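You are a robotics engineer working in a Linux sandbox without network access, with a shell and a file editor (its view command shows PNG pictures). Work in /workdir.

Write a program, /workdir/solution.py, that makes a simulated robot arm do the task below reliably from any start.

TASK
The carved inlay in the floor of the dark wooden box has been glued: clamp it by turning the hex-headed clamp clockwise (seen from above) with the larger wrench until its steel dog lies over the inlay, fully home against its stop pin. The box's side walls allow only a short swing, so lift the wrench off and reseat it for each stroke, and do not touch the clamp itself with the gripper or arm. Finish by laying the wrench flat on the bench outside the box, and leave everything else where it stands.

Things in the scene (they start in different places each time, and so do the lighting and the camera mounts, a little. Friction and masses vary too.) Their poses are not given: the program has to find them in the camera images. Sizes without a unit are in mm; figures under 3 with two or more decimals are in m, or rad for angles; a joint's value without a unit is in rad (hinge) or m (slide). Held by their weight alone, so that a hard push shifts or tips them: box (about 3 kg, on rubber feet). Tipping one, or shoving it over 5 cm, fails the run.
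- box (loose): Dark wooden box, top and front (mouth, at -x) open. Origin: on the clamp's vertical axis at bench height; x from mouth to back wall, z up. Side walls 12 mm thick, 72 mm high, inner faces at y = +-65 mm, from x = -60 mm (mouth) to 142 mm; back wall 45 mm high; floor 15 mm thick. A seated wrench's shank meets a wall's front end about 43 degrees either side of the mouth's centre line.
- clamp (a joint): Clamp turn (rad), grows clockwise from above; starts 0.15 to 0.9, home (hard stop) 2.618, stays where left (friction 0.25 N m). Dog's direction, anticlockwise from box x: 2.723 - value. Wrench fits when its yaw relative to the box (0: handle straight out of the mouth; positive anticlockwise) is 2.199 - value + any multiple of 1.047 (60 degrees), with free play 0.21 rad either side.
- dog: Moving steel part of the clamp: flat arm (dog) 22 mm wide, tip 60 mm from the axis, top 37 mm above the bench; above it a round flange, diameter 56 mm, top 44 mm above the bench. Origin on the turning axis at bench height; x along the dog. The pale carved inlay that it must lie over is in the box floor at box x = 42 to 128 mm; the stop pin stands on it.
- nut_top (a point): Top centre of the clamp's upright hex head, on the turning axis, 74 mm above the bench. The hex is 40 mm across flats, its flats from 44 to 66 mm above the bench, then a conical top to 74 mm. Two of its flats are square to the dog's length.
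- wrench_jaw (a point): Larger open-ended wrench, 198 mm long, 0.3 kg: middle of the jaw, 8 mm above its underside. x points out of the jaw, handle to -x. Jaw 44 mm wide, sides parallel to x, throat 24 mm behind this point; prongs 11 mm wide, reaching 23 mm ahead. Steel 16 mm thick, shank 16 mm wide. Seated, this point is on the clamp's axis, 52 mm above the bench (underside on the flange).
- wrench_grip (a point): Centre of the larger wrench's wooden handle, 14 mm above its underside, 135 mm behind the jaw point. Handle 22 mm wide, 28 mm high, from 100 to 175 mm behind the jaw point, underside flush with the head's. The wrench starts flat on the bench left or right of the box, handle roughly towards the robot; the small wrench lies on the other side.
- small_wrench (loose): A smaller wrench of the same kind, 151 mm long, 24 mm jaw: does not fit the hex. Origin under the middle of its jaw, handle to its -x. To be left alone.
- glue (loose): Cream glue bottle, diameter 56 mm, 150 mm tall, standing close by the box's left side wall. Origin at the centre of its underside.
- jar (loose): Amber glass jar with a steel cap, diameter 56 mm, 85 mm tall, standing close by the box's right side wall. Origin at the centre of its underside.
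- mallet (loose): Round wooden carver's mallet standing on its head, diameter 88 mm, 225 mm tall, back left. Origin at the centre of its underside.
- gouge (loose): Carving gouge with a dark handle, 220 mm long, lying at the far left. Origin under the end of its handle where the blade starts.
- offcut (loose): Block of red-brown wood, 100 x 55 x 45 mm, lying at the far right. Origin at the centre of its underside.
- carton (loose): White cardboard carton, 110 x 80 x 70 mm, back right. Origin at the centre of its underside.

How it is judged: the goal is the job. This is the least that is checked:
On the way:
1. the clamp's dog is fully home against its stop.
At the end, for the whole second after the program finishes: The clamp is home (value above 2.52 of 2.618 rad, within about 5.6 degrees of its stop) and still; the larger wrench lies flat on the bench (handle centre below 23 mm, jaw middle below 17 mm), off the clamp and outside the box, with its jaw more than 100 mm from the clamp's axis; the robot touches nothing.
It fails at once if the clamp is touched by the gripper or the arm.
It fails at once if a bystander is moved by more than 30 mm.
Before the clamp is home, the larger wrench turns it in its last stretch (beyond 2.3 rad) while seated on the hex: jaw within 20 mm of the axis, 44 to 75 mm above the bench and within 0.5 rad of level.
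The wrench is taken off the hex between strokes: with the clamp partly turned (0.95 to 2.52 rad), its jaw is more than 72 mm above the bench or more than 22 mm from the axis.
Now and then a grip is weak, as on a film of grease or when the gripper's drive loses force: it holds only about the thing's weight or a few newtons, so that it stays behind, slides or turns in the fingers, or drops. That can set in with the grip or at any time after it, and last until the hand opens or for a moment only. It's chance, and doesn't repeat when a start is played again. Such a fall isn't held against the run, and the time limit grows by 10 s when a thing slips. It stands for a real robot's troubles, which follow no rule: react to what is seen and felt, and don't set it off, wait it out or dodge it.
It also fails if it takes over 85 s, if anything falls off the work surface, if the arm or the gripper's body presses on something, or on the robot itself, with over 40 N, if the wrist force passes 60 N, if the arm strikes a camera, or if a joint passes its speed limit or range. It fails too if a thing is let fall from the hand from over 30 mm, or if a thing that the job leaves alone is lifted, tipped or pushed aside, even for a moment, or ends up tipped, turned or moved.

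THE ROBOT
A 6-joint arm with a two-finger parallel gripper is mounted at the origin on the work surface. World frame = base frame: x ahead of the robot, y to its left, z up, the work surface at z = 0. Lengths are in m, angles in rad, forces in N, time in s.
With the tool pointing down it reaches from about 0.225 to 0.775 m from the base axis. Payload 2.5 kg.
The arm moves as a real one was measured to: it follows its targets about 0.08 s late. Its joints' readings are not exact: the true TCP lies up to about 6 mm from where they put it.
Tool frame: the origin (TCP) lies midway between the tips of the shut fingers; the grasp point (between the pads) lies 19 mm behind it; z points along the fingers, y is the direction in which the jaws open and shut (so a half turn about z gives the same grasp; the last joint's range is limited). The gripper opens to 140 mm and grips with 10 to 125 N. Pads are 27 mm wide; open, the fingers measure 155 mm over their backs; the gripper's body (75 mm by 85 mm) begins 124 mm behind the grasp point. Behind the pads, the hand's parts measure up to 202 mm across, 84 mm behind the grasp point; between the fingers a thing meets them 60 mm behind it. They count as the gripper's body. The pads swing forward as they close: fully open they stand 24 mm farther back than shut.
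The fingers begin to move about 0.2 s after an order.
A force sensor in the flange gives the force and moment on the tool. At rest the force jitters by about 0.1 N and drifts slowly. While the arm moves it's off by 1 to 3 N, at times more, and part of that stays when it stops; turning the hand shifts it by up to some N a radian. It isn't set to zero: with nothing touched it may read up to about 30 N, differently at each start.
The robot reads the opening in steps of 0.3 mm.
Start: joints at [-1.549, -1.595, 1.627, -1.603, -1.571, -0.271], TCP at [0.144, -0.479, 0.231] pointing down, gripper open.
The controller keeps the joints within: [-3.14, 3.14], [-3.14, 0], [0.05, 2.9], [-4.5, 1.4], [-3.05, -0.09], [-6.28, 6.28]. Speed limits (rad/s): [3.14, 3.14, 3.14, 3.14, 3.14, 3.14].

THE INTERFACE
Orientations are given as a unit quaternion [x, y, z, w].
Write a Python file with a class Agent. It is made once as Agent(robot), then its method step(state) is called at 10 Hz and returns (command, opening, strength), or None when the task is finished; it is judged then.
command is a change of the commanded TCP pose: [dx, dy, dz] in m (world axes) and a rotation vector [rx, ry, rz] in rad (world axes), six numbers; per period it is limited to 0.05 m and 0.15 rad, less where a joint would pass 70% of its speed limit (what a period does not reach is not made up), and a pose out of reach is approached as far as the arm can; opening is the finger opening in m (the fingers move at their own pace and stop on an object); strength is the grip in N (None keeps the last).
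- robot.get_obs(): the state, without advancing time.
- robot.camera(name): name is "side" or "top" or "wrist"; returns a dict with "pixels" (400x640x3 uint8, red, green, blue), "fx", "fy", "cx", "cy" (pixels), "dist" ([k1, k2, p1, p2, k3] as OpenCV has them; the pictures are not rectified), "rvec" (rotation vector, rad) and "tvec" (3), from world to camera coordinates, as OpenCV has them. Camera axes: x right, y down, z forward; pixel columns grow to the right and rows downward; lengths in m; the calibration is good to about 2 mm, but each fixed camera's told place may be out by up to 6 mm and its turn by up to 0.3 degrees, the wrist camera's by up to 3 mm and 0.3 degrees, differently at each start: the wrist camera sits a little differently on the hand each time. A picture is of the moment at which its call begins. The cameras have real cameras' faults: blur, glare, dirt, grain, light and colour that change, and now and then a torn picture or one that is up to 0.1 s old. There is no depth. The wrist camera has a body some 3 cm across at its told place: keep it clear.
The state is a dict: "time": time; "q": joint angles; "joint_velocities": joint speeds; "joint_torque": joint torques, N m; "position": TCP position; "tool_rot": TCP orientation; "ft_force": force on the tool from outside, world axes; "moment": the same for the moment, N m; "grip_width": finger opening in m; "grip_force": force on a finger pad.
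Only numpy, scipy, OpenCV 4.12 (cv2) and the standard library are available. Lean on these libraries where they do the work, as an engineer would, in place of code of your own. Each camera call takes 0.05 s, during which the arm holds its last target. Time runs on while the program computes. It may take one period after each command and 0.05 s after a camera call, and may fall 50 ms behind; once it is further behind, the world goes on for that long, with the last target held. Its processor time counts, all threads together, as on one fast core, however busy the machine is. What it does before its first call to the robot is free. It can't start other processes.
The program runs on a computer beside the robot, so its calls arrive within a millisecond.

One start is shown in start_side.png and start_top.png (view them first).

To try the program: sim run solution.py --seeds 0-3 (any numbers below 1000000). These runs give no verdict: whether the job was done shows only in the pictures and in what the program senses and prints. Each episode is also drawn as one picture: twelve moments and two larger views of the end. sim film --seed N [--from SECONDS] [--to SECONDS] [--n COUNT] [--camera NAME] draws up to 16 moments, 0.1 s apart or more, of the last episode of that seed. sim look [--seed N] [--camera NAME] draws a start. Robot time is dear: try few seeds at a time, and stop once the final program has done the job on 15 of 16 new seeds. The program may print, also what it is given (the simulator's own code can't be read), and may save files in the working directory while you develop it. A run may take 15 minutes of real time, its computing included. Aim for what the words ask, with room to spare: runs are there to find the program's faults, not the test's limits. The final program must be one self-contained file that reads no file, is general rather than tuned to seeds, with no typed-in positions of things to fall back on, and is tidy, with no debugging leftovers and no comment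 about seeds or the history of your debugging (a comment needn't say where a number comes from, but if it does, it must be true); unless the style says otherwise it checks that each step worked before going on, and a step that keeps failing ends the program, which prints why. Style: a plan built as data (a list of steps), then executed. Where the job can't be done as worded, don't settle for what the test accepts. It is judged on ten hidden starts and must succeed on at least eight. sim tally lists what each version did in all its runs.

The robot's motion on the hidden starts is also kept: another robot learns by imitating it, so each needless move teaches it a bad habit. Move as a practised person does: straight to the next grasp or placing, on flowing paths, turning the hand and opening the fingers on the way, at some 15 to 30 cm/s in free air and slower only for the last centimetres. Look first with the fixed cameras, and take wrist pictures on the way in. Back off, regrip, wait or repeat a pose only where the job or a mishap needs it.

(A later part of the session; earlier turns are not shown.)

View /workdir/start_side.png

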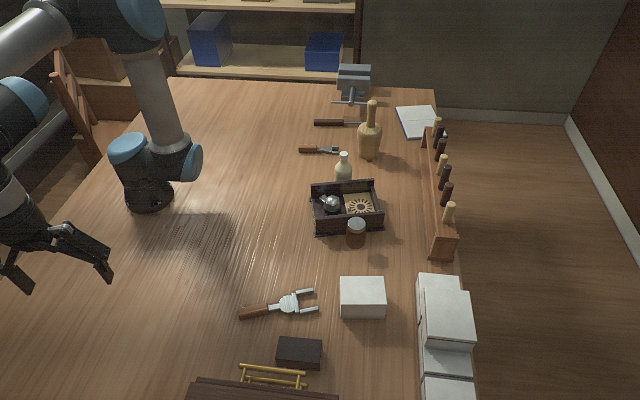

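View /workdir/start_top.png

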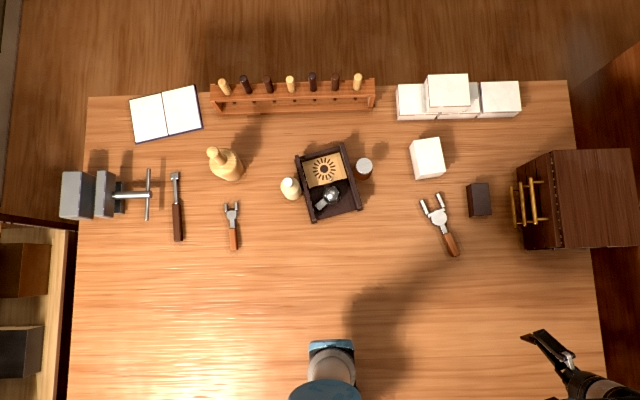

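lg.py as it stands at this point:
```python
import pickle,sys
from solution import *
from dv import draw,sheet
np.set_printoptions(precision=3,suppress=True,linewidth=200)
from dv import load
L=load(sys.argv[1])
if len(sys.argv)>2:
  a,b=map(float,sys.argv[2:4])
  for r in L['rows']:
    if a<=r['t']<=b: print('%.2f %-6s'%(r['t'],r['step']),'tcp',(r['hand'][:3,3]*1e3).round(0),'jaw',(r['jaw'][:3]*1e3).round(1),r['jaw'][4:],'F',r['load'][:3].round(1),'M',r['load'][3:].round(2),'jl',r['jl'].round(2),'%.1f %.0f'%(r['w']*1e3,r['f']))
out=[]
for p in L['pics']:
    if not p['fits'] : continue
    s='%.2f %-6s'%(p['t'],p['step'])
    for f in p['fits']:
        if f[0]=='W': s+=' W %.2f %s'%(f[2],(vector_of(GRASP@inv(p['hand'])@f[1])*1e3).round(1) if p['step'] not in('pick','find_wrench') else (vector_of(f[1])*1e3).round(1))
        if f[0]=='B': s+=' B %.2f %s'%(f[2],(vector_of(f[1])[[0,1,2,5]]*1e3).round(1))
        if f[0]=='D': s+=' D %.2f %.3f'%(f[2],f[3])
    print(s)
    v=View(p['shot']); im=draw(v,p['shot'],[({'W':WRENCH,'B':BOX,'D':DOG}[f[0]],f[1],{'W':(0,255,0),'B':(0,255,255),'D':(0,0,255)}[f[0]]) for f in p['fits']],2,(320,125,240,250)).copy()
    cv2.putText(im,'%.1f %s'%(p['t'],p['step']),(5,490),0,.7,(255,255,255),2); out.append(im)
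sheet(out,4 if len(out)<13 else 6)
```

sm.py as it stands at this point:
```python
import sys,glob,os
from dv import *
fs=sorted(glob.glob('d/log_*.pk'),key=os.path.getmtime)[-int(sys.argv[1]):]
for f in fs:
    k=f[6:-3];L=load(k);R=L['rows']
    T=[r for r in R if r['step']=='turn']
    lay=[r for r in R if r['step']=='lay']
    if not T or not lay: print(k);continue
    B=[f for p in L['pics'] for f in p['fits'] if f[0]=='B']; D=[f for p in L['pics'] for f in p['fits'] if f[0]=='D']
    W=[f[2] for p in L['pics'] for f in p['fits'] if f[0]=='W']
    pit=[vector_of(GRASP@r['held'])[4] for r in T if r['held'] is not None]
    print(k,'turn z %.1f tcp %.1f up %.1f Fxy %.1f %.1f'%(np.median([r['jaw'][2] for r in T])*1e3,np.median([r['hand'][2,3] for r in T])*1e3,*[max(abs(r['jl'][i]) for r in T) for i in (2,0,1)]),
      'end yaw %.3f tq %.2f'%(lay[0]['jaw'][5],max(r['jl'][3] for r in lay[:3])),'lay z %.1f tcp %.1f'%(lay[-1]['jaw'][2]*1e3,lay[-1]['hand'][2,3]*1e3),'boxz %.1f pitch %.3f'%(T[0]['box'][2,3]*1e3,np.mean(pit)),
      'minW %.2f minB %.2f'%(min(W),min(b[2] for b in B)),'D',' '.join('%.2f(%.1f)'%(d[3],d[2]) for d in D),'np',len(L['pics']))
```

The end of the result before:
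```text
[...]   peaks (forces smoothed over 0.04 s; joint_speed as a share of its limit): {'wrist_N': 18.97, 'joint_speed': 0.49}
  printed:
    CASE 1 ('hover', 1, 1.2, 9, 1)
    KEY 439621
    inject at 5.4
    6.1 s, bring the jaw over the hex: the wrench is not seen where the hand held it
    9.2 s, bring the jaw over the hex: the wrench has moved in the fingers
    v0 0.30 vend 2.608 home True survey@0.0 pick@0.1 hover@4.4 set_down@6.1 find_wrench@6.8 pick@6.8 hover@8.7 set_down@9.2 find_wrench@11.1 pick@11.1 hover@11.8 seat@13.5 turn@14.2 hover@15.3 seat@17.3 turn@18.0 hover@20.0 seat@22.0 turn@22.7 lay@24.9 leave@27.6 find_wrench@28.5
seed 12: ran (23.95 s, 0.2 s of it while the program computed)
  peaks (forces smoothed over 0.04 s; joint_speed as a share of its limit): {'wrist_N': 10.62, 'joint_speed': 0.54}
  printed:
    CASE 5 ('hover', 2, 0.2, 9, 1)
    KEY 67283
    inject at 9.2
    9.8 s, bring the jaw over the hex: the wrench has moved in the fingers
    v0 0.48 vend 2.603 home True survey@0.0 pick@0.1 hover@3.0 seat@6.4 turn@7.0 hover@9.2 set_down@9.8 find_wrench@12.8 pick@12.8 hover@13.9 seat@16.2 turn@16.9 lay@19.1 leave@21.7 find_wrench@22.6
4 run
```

```bash
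cd /workdir; python3 lg.py 439621 5.5 9.6 | cut -c1-150| head -52; cp t.png w.png; python3 lg.py 67283 9.5 14.6| cut -c1-150; sim film --seed 12 --from 9 --to 15 --n 12 --camera side; python3 sm.py 4
```

View /workdir/t.png

```text
5.51 hover  tcp [360. 136.  88.] jaw [-132.4  103.6   87. ] [0.    0.176] F [  1.3   2.2 -12.7] M [-0.    0.47 -0.  ] jl [0. 0. 0. 0.] 17.2 98
5.61 hover  tcp [364. 119.  92.] jaw [-122.7   77.1   90.5] [0.    0.089] F [ -1.4   0.8 -11.2] M [-0.    0.45  0.01] jl [0. 0. 0. 0.] 17.2 98
5.71 hover  tcp [376. 104.  94.] jaw [-107.3   52.6   93. ] [0.    0.003] F [ -0.7  -0.6 -12.4] M [0.1  0.34 0.03] jl [0. 0. 0. 0.] 17.2 98
5.81 hover  tcp [394.  89.  95.] jaw [-87.3  31.7  94.2] [-0.    -0.074] F [  2.5  -0.8 -12.2] M [-0.15  0.14 -0.02] jl [0. 0. 0. 0.] 17.2 98
5.91 hover  tcp [415.  76.  95.] jaw [-64.9  16.5  94.3] [ 0.    -0.132] F [  1.1   3.9 -10.4] M [-0.01  0.33  0.01] jl [0. 0. 0. 0.] 17.2 98
6.01 set_down tcp [442.  65.  94.] jaw [-36.5   5.2  92.3] [ 0.003 -0.177] F [-12.6  -0.5  -2.6] M [-0.78  4.78  0.11] jl [0. 0. 0. 0.] 17.2 98
6.21 set_down tcp [446.  63.  93.] jaw [-33.1   4.4  91.8] [ 0.003 -0.18 ] F [ 0.9  3.2 -9.9] M [0.38 0.22 0.1 ] jl [0. 0. 0. 0.] 17.2 98
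6.31 set_down tcp [443.  64.  92.] jaw [-36.    5.1  91. ] [ 0.003 -0.177] F [-0.4  1.8 -9.1] M [0.13 0.47 0.04] jl [0. 0. 0. 0.] 17.2 98
6.41 set_down tcp [442.  65.  87.] jaw [-36.8   5.3  85.7] [ 0.004 -0.177] F [-7.4  0.7 -3.3] M [-0.41  3.21  0.05] jl [0. 0. 0. 0.] 17.2 98
6.51 set_down tcp [441.  65.  83.] jaw [0. 0. 0.] [0. 0.] F [ -2.7   2.  -10.7] M [-0.04  1.37  0.08] jl [0. 0. 0. 0.] 17.2 98
6.61 set_down tcp [442.  65.  87.] jaw [0. 0. 0.] [0. 0.] F [  0.9   2.3 -11. ] M [-0.    0.34  0.  ] jl [0. 0. 0. 0.] 21.7 4
6.71 set_down tcp [442.  65.  87.] jaw [0. 0. 0.] [0. 0.] F [  1.    2.4 -12.6] M [-0.01  0.32 -0.  ] jl [0. 0. 0. 0.] 21.7 4
6.81 pick   tcp [442.  65.  87.] jaw [0. 0. 0.] [0. 0.] F [  0.6   2.4 -10. ] M [-0.04  0.29 -0.01] jl [0. 0. 0. 0.] 44.2 0
6.96 pick   tcp [442.  65.  88.] jaw [0. 0. 0.] [0. 0.] F [  1.7   2.5 -10.4] M [-0.03  0.3   0.  ] jl [0. 0. 0. 0.] 55.0 0
7.11 pick   tcp [440.  65.  94.] jaw [0. 0. 0.] [0. 0.] F [  0.7   1.5 -10.6] M [-0.03  0.27 -0.01] jl [0. 0. 0. 0.] 55.0 0
7.21 pick   tcp [437.  66. 105.] jaw [0. 0. 0.] [0. 0.] F [  1.7   1.4 -10.7] M [-0.03  0.25 -0.  ] jl [0. 0. 0. 0.] 55.0 0
7.31 pick   tcp [431.  68. 119.] jaw [0. 0. 0.] [0. 0.] F [ 1.1  1.2 -8.9] M [-0.03  0.24 -0.01] jl [0. 0. 0. 0.] 55.0 0
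7.41 pick   tcp [423.  71. 127.] jaw [0. 0. 0.] [0. 0.] F [ 1.   0.6 -8.5] M [-0.02  0.28 -0.02] jl [0. 0. 0. 0.] 55.0 0
7.51 pick   tcp [414.  74. 128.] jaw [0. 0. 0.] [0. 0.] F [ 0.4  1.9 -8.1] M [-0.03  0.33 -0.01] jl [0. 0. 0. 0.] 55.0 0
7.61 pick   tcp [405.  77. 123.] jaw [0. 0. 0.] [0. 0.] F [-0.4  1.  -8. ] M [-0.03  0.39 -0.01] jl [0. 0. 0. 0.] 55.0 0
7.71 pick   tcp [399.  79. 111.] jaw [0. 0. 0.] [0. 0.] F [ 0.4  1.  -6.8] M [-0.04  0.41 -0.  ] jl [0. 0. 0. 0.] 55.0 0
7.81 pick   tcp [397.  80.  92.] jaw [0. 0. 0.] [0. 0.] F [ 2.1  1.5 -6.8] M [-0.05  0.39 -0.01] jl [0. 0. 0. 0.] 55.0 0
7.91 pick   tcp [397.  80.  69.] jaw [0. 0. 0.] [0. 0.] F [ 1.  -1.4 -9.5] M [-0.05  0.33 -0.01] jl [0. 0. 0. 0.] 55.0 0
8.01 pick   tcp [398.  79.  48.] jaw [0. 0. 0.] [0. 0.] F [ 0.7  0.6 -9.7] M [-0.06  0.33 -0.01] jl [0. 0. 0. 0.] 55.0 0
8.11 pick   tcp [399.  78.  34.] jaw [0. 0. 0.] [0. 0.] F [ 2.   0.6 -9.3] M [-0.05  0.31 -0.01] jl [0. 0. 0. 0.] 55.0 0
8.21 pick   tcp [400.  78.  24.] jaw [0. 0. 0.] [0. 0.] F [ 1.7  0.1 -9.4] M [-0.04  0.31 -0.01] jl [0. 0. 0. 0.] 55.0 0
8.31 pick   tcp [400.  78.  17.] jaw [0. 0. 0.] [0. 0.] F [ 2.3  0.6 -9.6] M [-0.05  0.32 -0.  ] jl [0. 0. 0. 0.] 55.0 0
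8.41 pick   tcp [401.  78.  13.] jaw [0. 0. 0.] [0. 0.] F [ 1.1  0.1 -9.3] M [-0.05  0.32 -0.  ] jl [0. 0. 0. 0.] 55.0 0
8.51 pick   tcp [401.  78.  13.] jaw [0. 0. 0.] [0. 0.] F [ 1.1  0.3 -9.4] M [-0.04  0.31 -0.01] jl [0. 0. 0. 0.] 55.0 0
8.61 pick   tcp [401.  77.  13.] jaw [0. 0. 0.] [0. 0.] F [ 0.8  0.2 -9.3] M [-0.04  0.31 -0.01] jl [0. 0. 0. 0.] 32.5 0
8.71 hover  tcp [402.  77.  14.] jaw [-78.6  12.   26.4] [-0.102 -0.159] F [ 1.5  0.5 -1.8] M [ 0.1   0.26 -0.01] jl [0. 0. 0. 0.] 16.7 99
8.81 hover  tcp [401.  78.  14.] jaw [-79.5  12.   26.1] [-0.095 -0.159] F [  1.3   0.3 -10.2] M [ 0.    0.19 -0.01] jl [0. 0. 0. 0.] 16.7 98
8.91 hover  tcp [399.  78.  19.] jaw [-80.8  12.1  28.1] [-0.076 -0.159] F [  1.7  -0.2 -12.7] M [-0.03  0.33 -0.01] jl [0. 0. 0. 0.] 16.7 96
9.01 hover  tcp [398.  79.  30.] jaw [-82.3  12.3  35.1] [-0.045 -0.159] F [  2.5  -0.6 -14.1] M [-0.04  0.45 -0.01] jl [0. 0. 0. 0.] 16.4 100
9.11 hover  tcp [396.  79.  48.] jaw [-83.4  12.5  48.9] [-0.017 -0.159] F [  2.6  -1.4 -14.5] M [-0.04  0.3  -0.01] jl [0. 0. 0. 0.] 16.4 100
9.21 set_down tcp [396.  79.  68.] jaw [-83.7  12.6  67.4] [-0.003 -0.159] F [  5.2  -0.8 -12.3] M [-0.04  0.22 -0.  ] jl [0. 0. 0. 0.] 16.4 100
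9.36 set_down tcp [397.  79.  77.] jaw [-83.1  12.7  76.9] [-0.004 -0.159] F [  2.8   0.6 -11.8] M [-0.06  0.23 -0.01] jl [0. 0. 0. 0.] 16.4 100
9.46 set_down tcp [396.  80.  68.] jaw [-84.2  12.6  67. ] [-0.002 -0.159] F [  2.3   0.7 -14.5] M [-0.07  0.35 -0.01] jl [0. 0. 0. 0.] 16.4 100
9.56 set_down tcp [396.  79.  63.] jaw [-83.9  12.6  62.2] [-0.003 -0.159] F [  3.1  -0.  -13.2] M [-0.05  0.26 -0.  ] jl [0. 0. 0. 0.] 16.4 100
0.10 survey D 0.91 0.299
3.31 pick   W 0.65 [471.1 236.9  14.   -0.   -0.  323.2]
4.76 hover  W 0.85 [-0.5 -0.8 -0.  -0.  -0.2 -1.8]
6.01 hover  W 0.21 [-13.5   1.9  -0.1  -0.3 194.7 -19.4]
6.06 hover  W 0.29 [-31.1  -3.2  -0.    0.1 184.4  -0.8]
6.81 find_wrench W 0.72 [ 404.4   79.    21.   -64.1  -90.1 -407.2]
6.96 pick   W 0.76 [ 400.5   77.7   18.1  -21.5  -98.7 -380.9]
9.21 hover  W 0.84 [ -3.1  -0.3  -0.1   0.  136.7  -8. ]
11.06 find_wrench W 0.86 [ 392.8   79.9   13.2  -15.2  -22.  -384.9]
12.21 hover  W 0.84 [ 0.1 -0.2 -0.1 -0.  74.5 -4.2] B 0.06 [ 605.1    2.4   -0.1 -206.5]
12.96 hover  W 0.84 [-0.4 -0.8 -0.1 -0.  20.7 -1.4] B 0.49 [ 610.     1.9   -0.6 -224.6] D 0.75 0.297
13.51 hover  W 0.82 [-0.  -0.7 -0.1 -0.  27.2 -3. ] B 0.83 [ 612.2    1.    -0.6 -222.5] D 0.25 0.265 D 0.25 0.265
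15.86 hover  W 0.84 [-0.1 -0.7 -0.1 -0.  27.  -3.6] B 0.83 [ 612.1    1.4   -1.2 -221.9] D 0.09 0.505 D 0.09 0.505
9.55 hover  tcp [516. 138.  67.] jaw [-0.9  2.5 63.4] [ 0.001 -0.533] F [ 0.9  1.4 -9.9] M [-0.21  0.04 -0.  ] jl [ 0.91 -0.64 -0.19  0.13] 17.2 98
9.65 hover  tcp [511. 131.  77.] jaw [-0.8  2.5 73.5] [ 0.001 -0.472] F [-1.   2.8 -9. ] M [-0.13  0.03  0.04] jl [ 0.87 -0.3  -0.    0.13] 17.2 98
9.75 set_down tcp [508. 125.  86.] jaw [-0.6  2.6 82.4] [-0.   -0.42] F [ 0.4  2.3 -7.8] M [-0.06  0.02  0.03] jl [ 0.9  -0.03  0.    0.08] 17.2 98
9.90 set_down tcp [506. 123.  89.] jaw [-0.6  2.4 85.2] [-0.    -0.397] F [-0.3  0.5 -7.1] M [-0.15  0.06  0.02] jl [ 0.75 -0.41  0.    0.13] 17.2 98
10.00 set_down tcp [507. 125.  85.] jaw [-0.6  2.6 81.6] [-0.    -0.417] F [-0.7  2.3 -7.1] M [0.01 0.   0.04] jl [0.97 0.26 0.   0.05] 17.2 98
10.10 set_down tcp [508. 125.  80.] jaw [-0.5  2.7 76.8] [-0.   -0.42] F [-0.2  1.9 -8. ] M [-0.05  0.01  0.02] jl [ 0.95 -0.01  0.    0.08] 17.2 98
10.20 set_down tcp [508. 125.  73.] jaw [-0.6  2.6 69.1] [ 0.   -0.42] F [-0.4  1.4 -7.8] M [-0.08  0.    0.03] jl [ 0.97 -0.13  0.    0.1 ] 17.2 98
10.30 set_down tcp [508. 125.  65.] jaw [-0.6  2.6 61.1] [ 0.   -0.42] F [ 0.8  2.1 -7.8] M [-0.01  0.    0.03] jl [0.97 0.17 0.   0.06] 17.2 98
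10.40 set_down tcp [507. 125.  57.] jaw [-0.7  2.6 53.4] [ 0.   -0.42] F [-0.6  1.4 -6.5] M [-0.04  0.04  0.01] jl [0.72 0.06 0.17 0.05] 17.2 98
10.50 set_down tcp [507. 125.  50.] jaw [-0.7  2.6 46.5] [ 0.   -0.42] F [-0.9  1.4 -7. ] M [-0.07  0.08  0.01] jl [ 0.67 -0.1   0.    0.08] 17.2 98
10.60 set_down tcp [507. 125.  45.] jaw [-0.7  2.6 41.5] [ 0.   -0.42] F [-1.   1.7 -6.7] M [-0.09  0.14  0.02] jl [ 0.43 -0.17  0.    0.1 ] 17.2 98
10.70 set_down tcp [507. 125.  42.] jaw [-0.8  2.6 38.5] [ 0.001 -0.42 ] F [-1.4  1.6 -6.4] M [-0.03  0.15  0.04] jl [0.23 0.08 0.28 0.08] 17.2 98
10.80 set_down tcp [507. 125.  41.] jaw [-0.7  2.6 37.3] [ 0.   -0.42] F [-0.5  1.1 -6.5] M [-0.07  0.18 -0.  ] jl [ 0.13 -0.06  0.21  0.06] 17.2 98
10.90 set_down tcp [507. 125.  40.] jaw [-0.7  2.6 36.1] [ 0.   -0.42] F [-1.3  0.6 -6.7] M [-0.04  0.19 -0.  ] jl [0.24 0.05 0.   0.05] 17.2 98
11.00 set_down tcp [507. 125.  39.] jaw [-0.7  2.6 34.9] [ 0.   -0.42] F [-0.8  1.2 -6.6] M [-0.07  0.2   0.01] jl [ 0.17 -0.08  0.04  0.07] 17.2 98
11.10 set_down tcp [507. 125.  37.] jaw [-0.7  2.6 33.7] [ 0.   -0.42] F [-1.3  1.5 -6.9] M [-0.1   0.2   0.02] jl [ 0.19 -0.21  0.    0.1 ] 17.2 98
11.20 set_down tcp [507. 125.  36.] jaw [-0.7  2.6 32.5] [ 0.   -0.42] F [-0.2  0.7 -7.5] M [-0.08  0.25 -0.02] jl [-0.02 -0.13  0.    0.05] 17.2 98
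11.30 set_down tcp [507. 125.  35.] jaw [-0.7  2.6 31.3] [ 0.   -0.42] F [-1.5  1.  -7. ] M [-0.07  0.22  0.  ] jl [ 0.11 -0.09  0.    0.06] 17.2 98
11.40 set_down tcp [507. 125.  34.] jaw [-0.7  2.6 30.1] [ 0.   -0.42] F [-1.6  1.2 -6.5] M [-0.07  0.21 -0.01] jl [ 0.04 -0.08  0.21  0.06] 17.2 98
11.50 set_down tcp [507. 125.  32.] jaw [-0.7  2.6 28.9] [ 0.   -0.42] F [-0.7  1.1 -6.1] M [-0.08  0.19 -0.01] jl [-0.12 -0.12  0.64  0.05] 17.2 98
11.60 set_down tcp [507. 125.  31.] jaw [-0.7  2.6 27.7] [ 0.   -0.42] F [-1.3  1.8 -5.6] M [-0.12  0.11  0.03] jl [-0.04 -0.29  1.09  0.12] 17.2 98
11.70 set_down tcp [507. 125.  30.] jaw [-0.7  2.6 26.5] [ 0.   -0.42] F [-1.4  2.1 -6.7] M [-0.15  0.07  0.02] jl [ 0.68 -0.41  0.03  0.13] 17.2 98
11.80 set_down tcp [507. 125.  29.] jaw [-0.7  2.6 25.2] [ 0.   -0.42] F [-1.   2.  -6.2] M [-0.13  0.01  0.01] jl [ 0.71 -0.32  0.44  0.1 ] 17.2 98
11.90 set_down tcp [507. 125.  28.] jaw [-0.7  2.6 24. ] [ 0.   -0.42] F [-0.5  2.1 -6.7] M [-0.12  0.03  0.02] jl [ 0.88 -0.28  0.    0.11] 17.2 98
12.00 set_down tcp [507. 125.  26.] jaw [-0.7  2.6 22.8] [ 0.   -0.42] F [ 0.2  1.8 -6.7] M [-0.13  0.06  0.  ] jl [ 0.73 -0.31  0.    0.09] 17.2 98
12.10 set_down tcp [507. 125.  25.] jaw [-0.7  2.6 21.6] [ 0.   -0.42] F [-0.2  1.2 -7.1] M [-0.12  0.07  0.  ] jl [ 0.71 -0.27  0.    0.09] 17.2 98
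12.20 set_down tcp [508. 125.  24.] jaw [-0.7  2.6 20.4] [ 0.   -0.42] F [-0.2  1.3 -7.3] M [-0.08  0.08 -0.01] jl [ 0.66 -0.12  0.    0.06] 17.2 98
12.30 set_down tcp [507. 125.  23.] jaw [-0.7  2.6 19.2] [ 0.   -0.42] F [-0.4  2.  -7.1] M [-0.09  0.08  0.02] jl [ 0.66 -0.17  0.    0.09] 17.2 98
12.40 set_down tcp [508. 125.  22.] jaw [-0.4  2.7 18.5] [-0.001 -0.42 ] F [-3.8 -0.6  4.4] M [-0.85  1.05 -0.01] jl [-9.21 -3.18 11.09  0.47] 17.2 98
12.50 set_down tcp [508. 125.  22.] jaw [0. 0. 0.] [0. 0.] F [-1.6  0.4 -0.8] M [-0.54  0.41 -0.01] jl [-3.83 -1.97  5.85  0.31] 17.2 98
12.60 set_down tcp [508. 125.  22.] jaw [0. 0. 0.] [0. 0.] F [-1.   1.5 -7. ] M [-0.12  0.07  0.01] jl [ 0.68 -0.26  0.    0.1 ] 21.7 5
12.70 set_down tcp [508. 125.  22.] jaw [0. 0. 0.] [0. 0.] F [-1.   1.6 -7.1] M [-0.1   0.06  0.02] jl [ 0.76 -0.22  0.    0.1 ] 21.7 5
12.80 pick   tcp [508. 125.  22.] jaw [0. 0. 0.] [0. 0.] F [-0.9  1.7 -6.2] M [-0.1   0.01  0.04] jl [ 0.71 -0.21  0.45  0.12] 44.2 0
12.95 pick   tcp [508. 125.  22.] jaw [0. 0. 0.] [0. 0.] F [-0.3  1.7 -6.5] M [-0.11 -0.02  0.04] jl [ 0.94 -0.25  0.21  0.12] 55.0 0
13.05 pick   tcp [508. 125.  22.] jaw [0. 0. 0.] [0. 0.] F [ 0.3  1.8 -5.7] M [-0.08 -0.03  0.04] jl [ 0.54 -0.13  1.02  0.11] 55.0 0
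13.15 pick   tcp [509. 125.  22.] jaw [0. 0. 0.] [0. 0.] F [ 0.2  1.9 -5.9] M [-0.08  0.11  0.02] jl [ 0.16 -0.11  0.75  0.09] 55.0 0
13.25 pick   tcp [509. 125.  22.] jaw [0. 0. 0.] [0. 0.] F [-0.2  1.7 -4.4] M [-0.04  0.31  0.06] jl [-1.48  0.03  2.24  0.11] 55.0 0
13.35 pick   tcp [509. 125.  22.] jaw [0. 0. 0.] [0. 0.] F [-1.6  2.7 -4.8] M [-0.05  0.51  0.06] jl [-2.09  0.    1.9   0.11] 55.0 0
13.45 pick   tcp [510. 125.  22.] jaw [0. 0. 0.] [0. 0.] F [-2.4  2.4 -4.4] M [-0.07  0.56  0.07] jl [-2.5  -0.08  2.29  0.14] 55.0 0
13.55 pick   tcp [510. 125.  22.] jaw [0. 0. 0.] [0. 0.] F [-2.5  2.1 -3.7] M [-0.05  0.58  0.1 ] jl [-2.93 -0.01  2.96  0.15] 55.0 0
13.65 pick   tcp [510. 125.  22.] jaw [0. 0. 0.] [0. 0.] F [-2.1  2.4 -3.4] M [-0.05  0.68  0.06] jl [-3.51  0.01  3.3   0.11] 55.0 0
13.75 pick   tcp [510. 124.  22.] jaw [0. 0. 0.] [0. 0.] F [-1.5  2.9 -3.4] M [-0.06  0.62  0.07] jl [-3.24 -0.03  3.25  0.12] 55.0 0
13.85 pick   tcp [510. 124.  22.] jaw [0. 0. 0.] [0. 0.] F [-1.6  2.7 -3.4] M [-0.06  0.61  0.07] jl [-3.23 -0.05  3.29  0.13] 32.5 0
13.95 hover  tcp [510. 124.  23.] jaw [-3.4  3.6 62.7] [-0.323 -0.421] F [-0.   3.1  0.4] M [0.03 0.18 0.02] jl [-3.56  0.3   7.05  0.03] 17.2 99
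14.05 hover  tcp [510. 125.  23.] jaw [-4.   3.6 62.1] [-0.314 -0.421] F [-2.5  2.9 -4.6] M [-0.12  0.71  0.08] jl [-3.   -0.27  2.14  0.17] 17.2 99
14.15 hover  tcp [508. 125.  27.] jaw [-4.7  3.9 62.2] [-0.286 -0.421] F [-2.9  3.4 -7.6] M [-0.07  0.95  0.07] jl [-2.83 -0.09  0.    0.14] 17.2 98
14.25 hover  tcp [506. 127.  36.] jaw [-5.4  4.4 63.7] [-0.229 -0.421] F [-1.6  2.3 -8.5] M [-0.03  0.81  0.08] jl [-2.24  0.08 -0.    0.12] 17.2 98
14.35 hover  tcp [503. 129.  51.] jaw [-6.2  4.9 67.6] [-0.144 -0.422] F [-1.4  0.9 -9.7] M [-0.03  0.73  0.04] jl [-1.95  0.07 -0.    0.08] 17.0 98
14.45 hover  tcp [502. 130.  70.] jaw [-6.8  5.2 75. ] [-0.061 -0.424] F [-0.2  2.  -9.6] M [-0.03  0.27  0.05] jl [-0.1   0.1  -0.    0.09] 17.0 98
14.55 hover  tcp [501. 130.  84.] jaw [-14.4   8.2  71.3] [ 0.066 -0.433] F [  1.1   2.  -10.1] M [-0.09  0.17  0.01] jl [ 0.54 -0.14 -0.4   0.08] 17.
0.10 survey D 0.92 0.479
2.00 pick   W 0.79 [ 467.1 -376.4   14.    -0.    -0.   309.9]
3.45 hover  W 0.87 [ -1.2   0.2  -0.   -0.  -19.5  -1.9]
5.40 hover  W 0.92 [-14.7   4.2  -0.1  -0.  -23.6 -10.1] B 0.53 [ 620.5   52.6    2.6 -144.3] D 0.81 0.495
5.95 hover  W 0.84 [ -1.3   0.2  -0.    0.  -30.6   0.2] B 0.88 [ 621.    50.7    3.7 -141. ] D 0.91 0.438
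6.40 hover  W 0.85 [ -1.    0.2  -0.   -0.  -27.5  -1.7] B 0.89 [ 621.3   51.1    2.5 -145. ] D 0.91 0.429
9.75 hover  W 0.81 [ -2.8   0.6  -0.    0.  150.5  -4.6]
12.80 find_wrench W 0.84 [ 508.8  125.2   25.6  -26.7 -336.4 -553.2]
14.55 hover  W 0.85 [-6.9  0.9 -0.1 -0.  82.6 -7.6] B 0.84 [ 624.    50.5    2.  -148.5] D 0.89 1.536
16.20 hover  W 0.84 [-7.4  0.5 -0.   0.  77.8  3.6] B 0.87 [ 621.3   50.4    3.6 -140.6] D 0.92 1.558
19.75 lay    W 0.81 [-7.1  0.8 -0.1 -0.  78.1 -5.3] B 0.85 [ 623.7   50.5    2.1 -147.8] D 0.86 2.603
22.60 find_wrench W 0.88 [346.8  28.3  14.6 -28.8 -31.9  80.3]
picture: /workdir/pics/part_1_12.png
466475 turn z 54.7 tcp 55.7 up 1.3 Fxy 2.9 4.3 end yaw -0.752 tq 1.20 lay z 8.8 tcp 9.8 boxz -0.6 pitch 0.025 minW 0.81 minB 0.77 D 0.59(0.9) 0.61(0.8) 0.53(0.9) 1.53(0.9) 1.54(0.9) 2.60(0.9) np 12
928658 turn z 54.9 tcp 57.6 up 1.4 Fxy 2.2 2.2 end yaw -0.749 tq 0.47 lay z 7.6 tcp 10.4 boxz 1.6 pitch 0.025 minW 0.68 minB 0.61 D 0.70(0.7) 0.70(0.7) 0.69(0.9) 1.47(0.7) 1.51(0.9) 2.60(0.7) np 12
67283 turn z 54.7 tcp 59.7 up 1.2 Fxy 3.0 3.5 end yaw -0.742 tq 0.62 lay z 8.5 tcp 13.7 boxz 2.5 pitch 0.026 minW 0.79 minB 0.53 D 0.48(0.9) 0.49(0.8) 0.44(0.9) 0.43(0.9) 1.54(0.9) 1.56(0.9) 2.60(0.9) np 13
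439621 turn z 54.6 tcp 55.9 up 1.4 Fxy 1.0 5.1 end yaw -0.737 tq 0.28 lay z 9.3 tcp 10.5 boxz -0.6 pitch 0.029 minW 0.21 minB 0.06 D 0.30(0.9) 0.30(0.8) 0.27(0.3) 0.27(0.3) 0.51(0.1) 0.50(0.1) 0.50(0.9) 1.53(0.9) 1.53(0.9) 2.61(0.8) np 19
```

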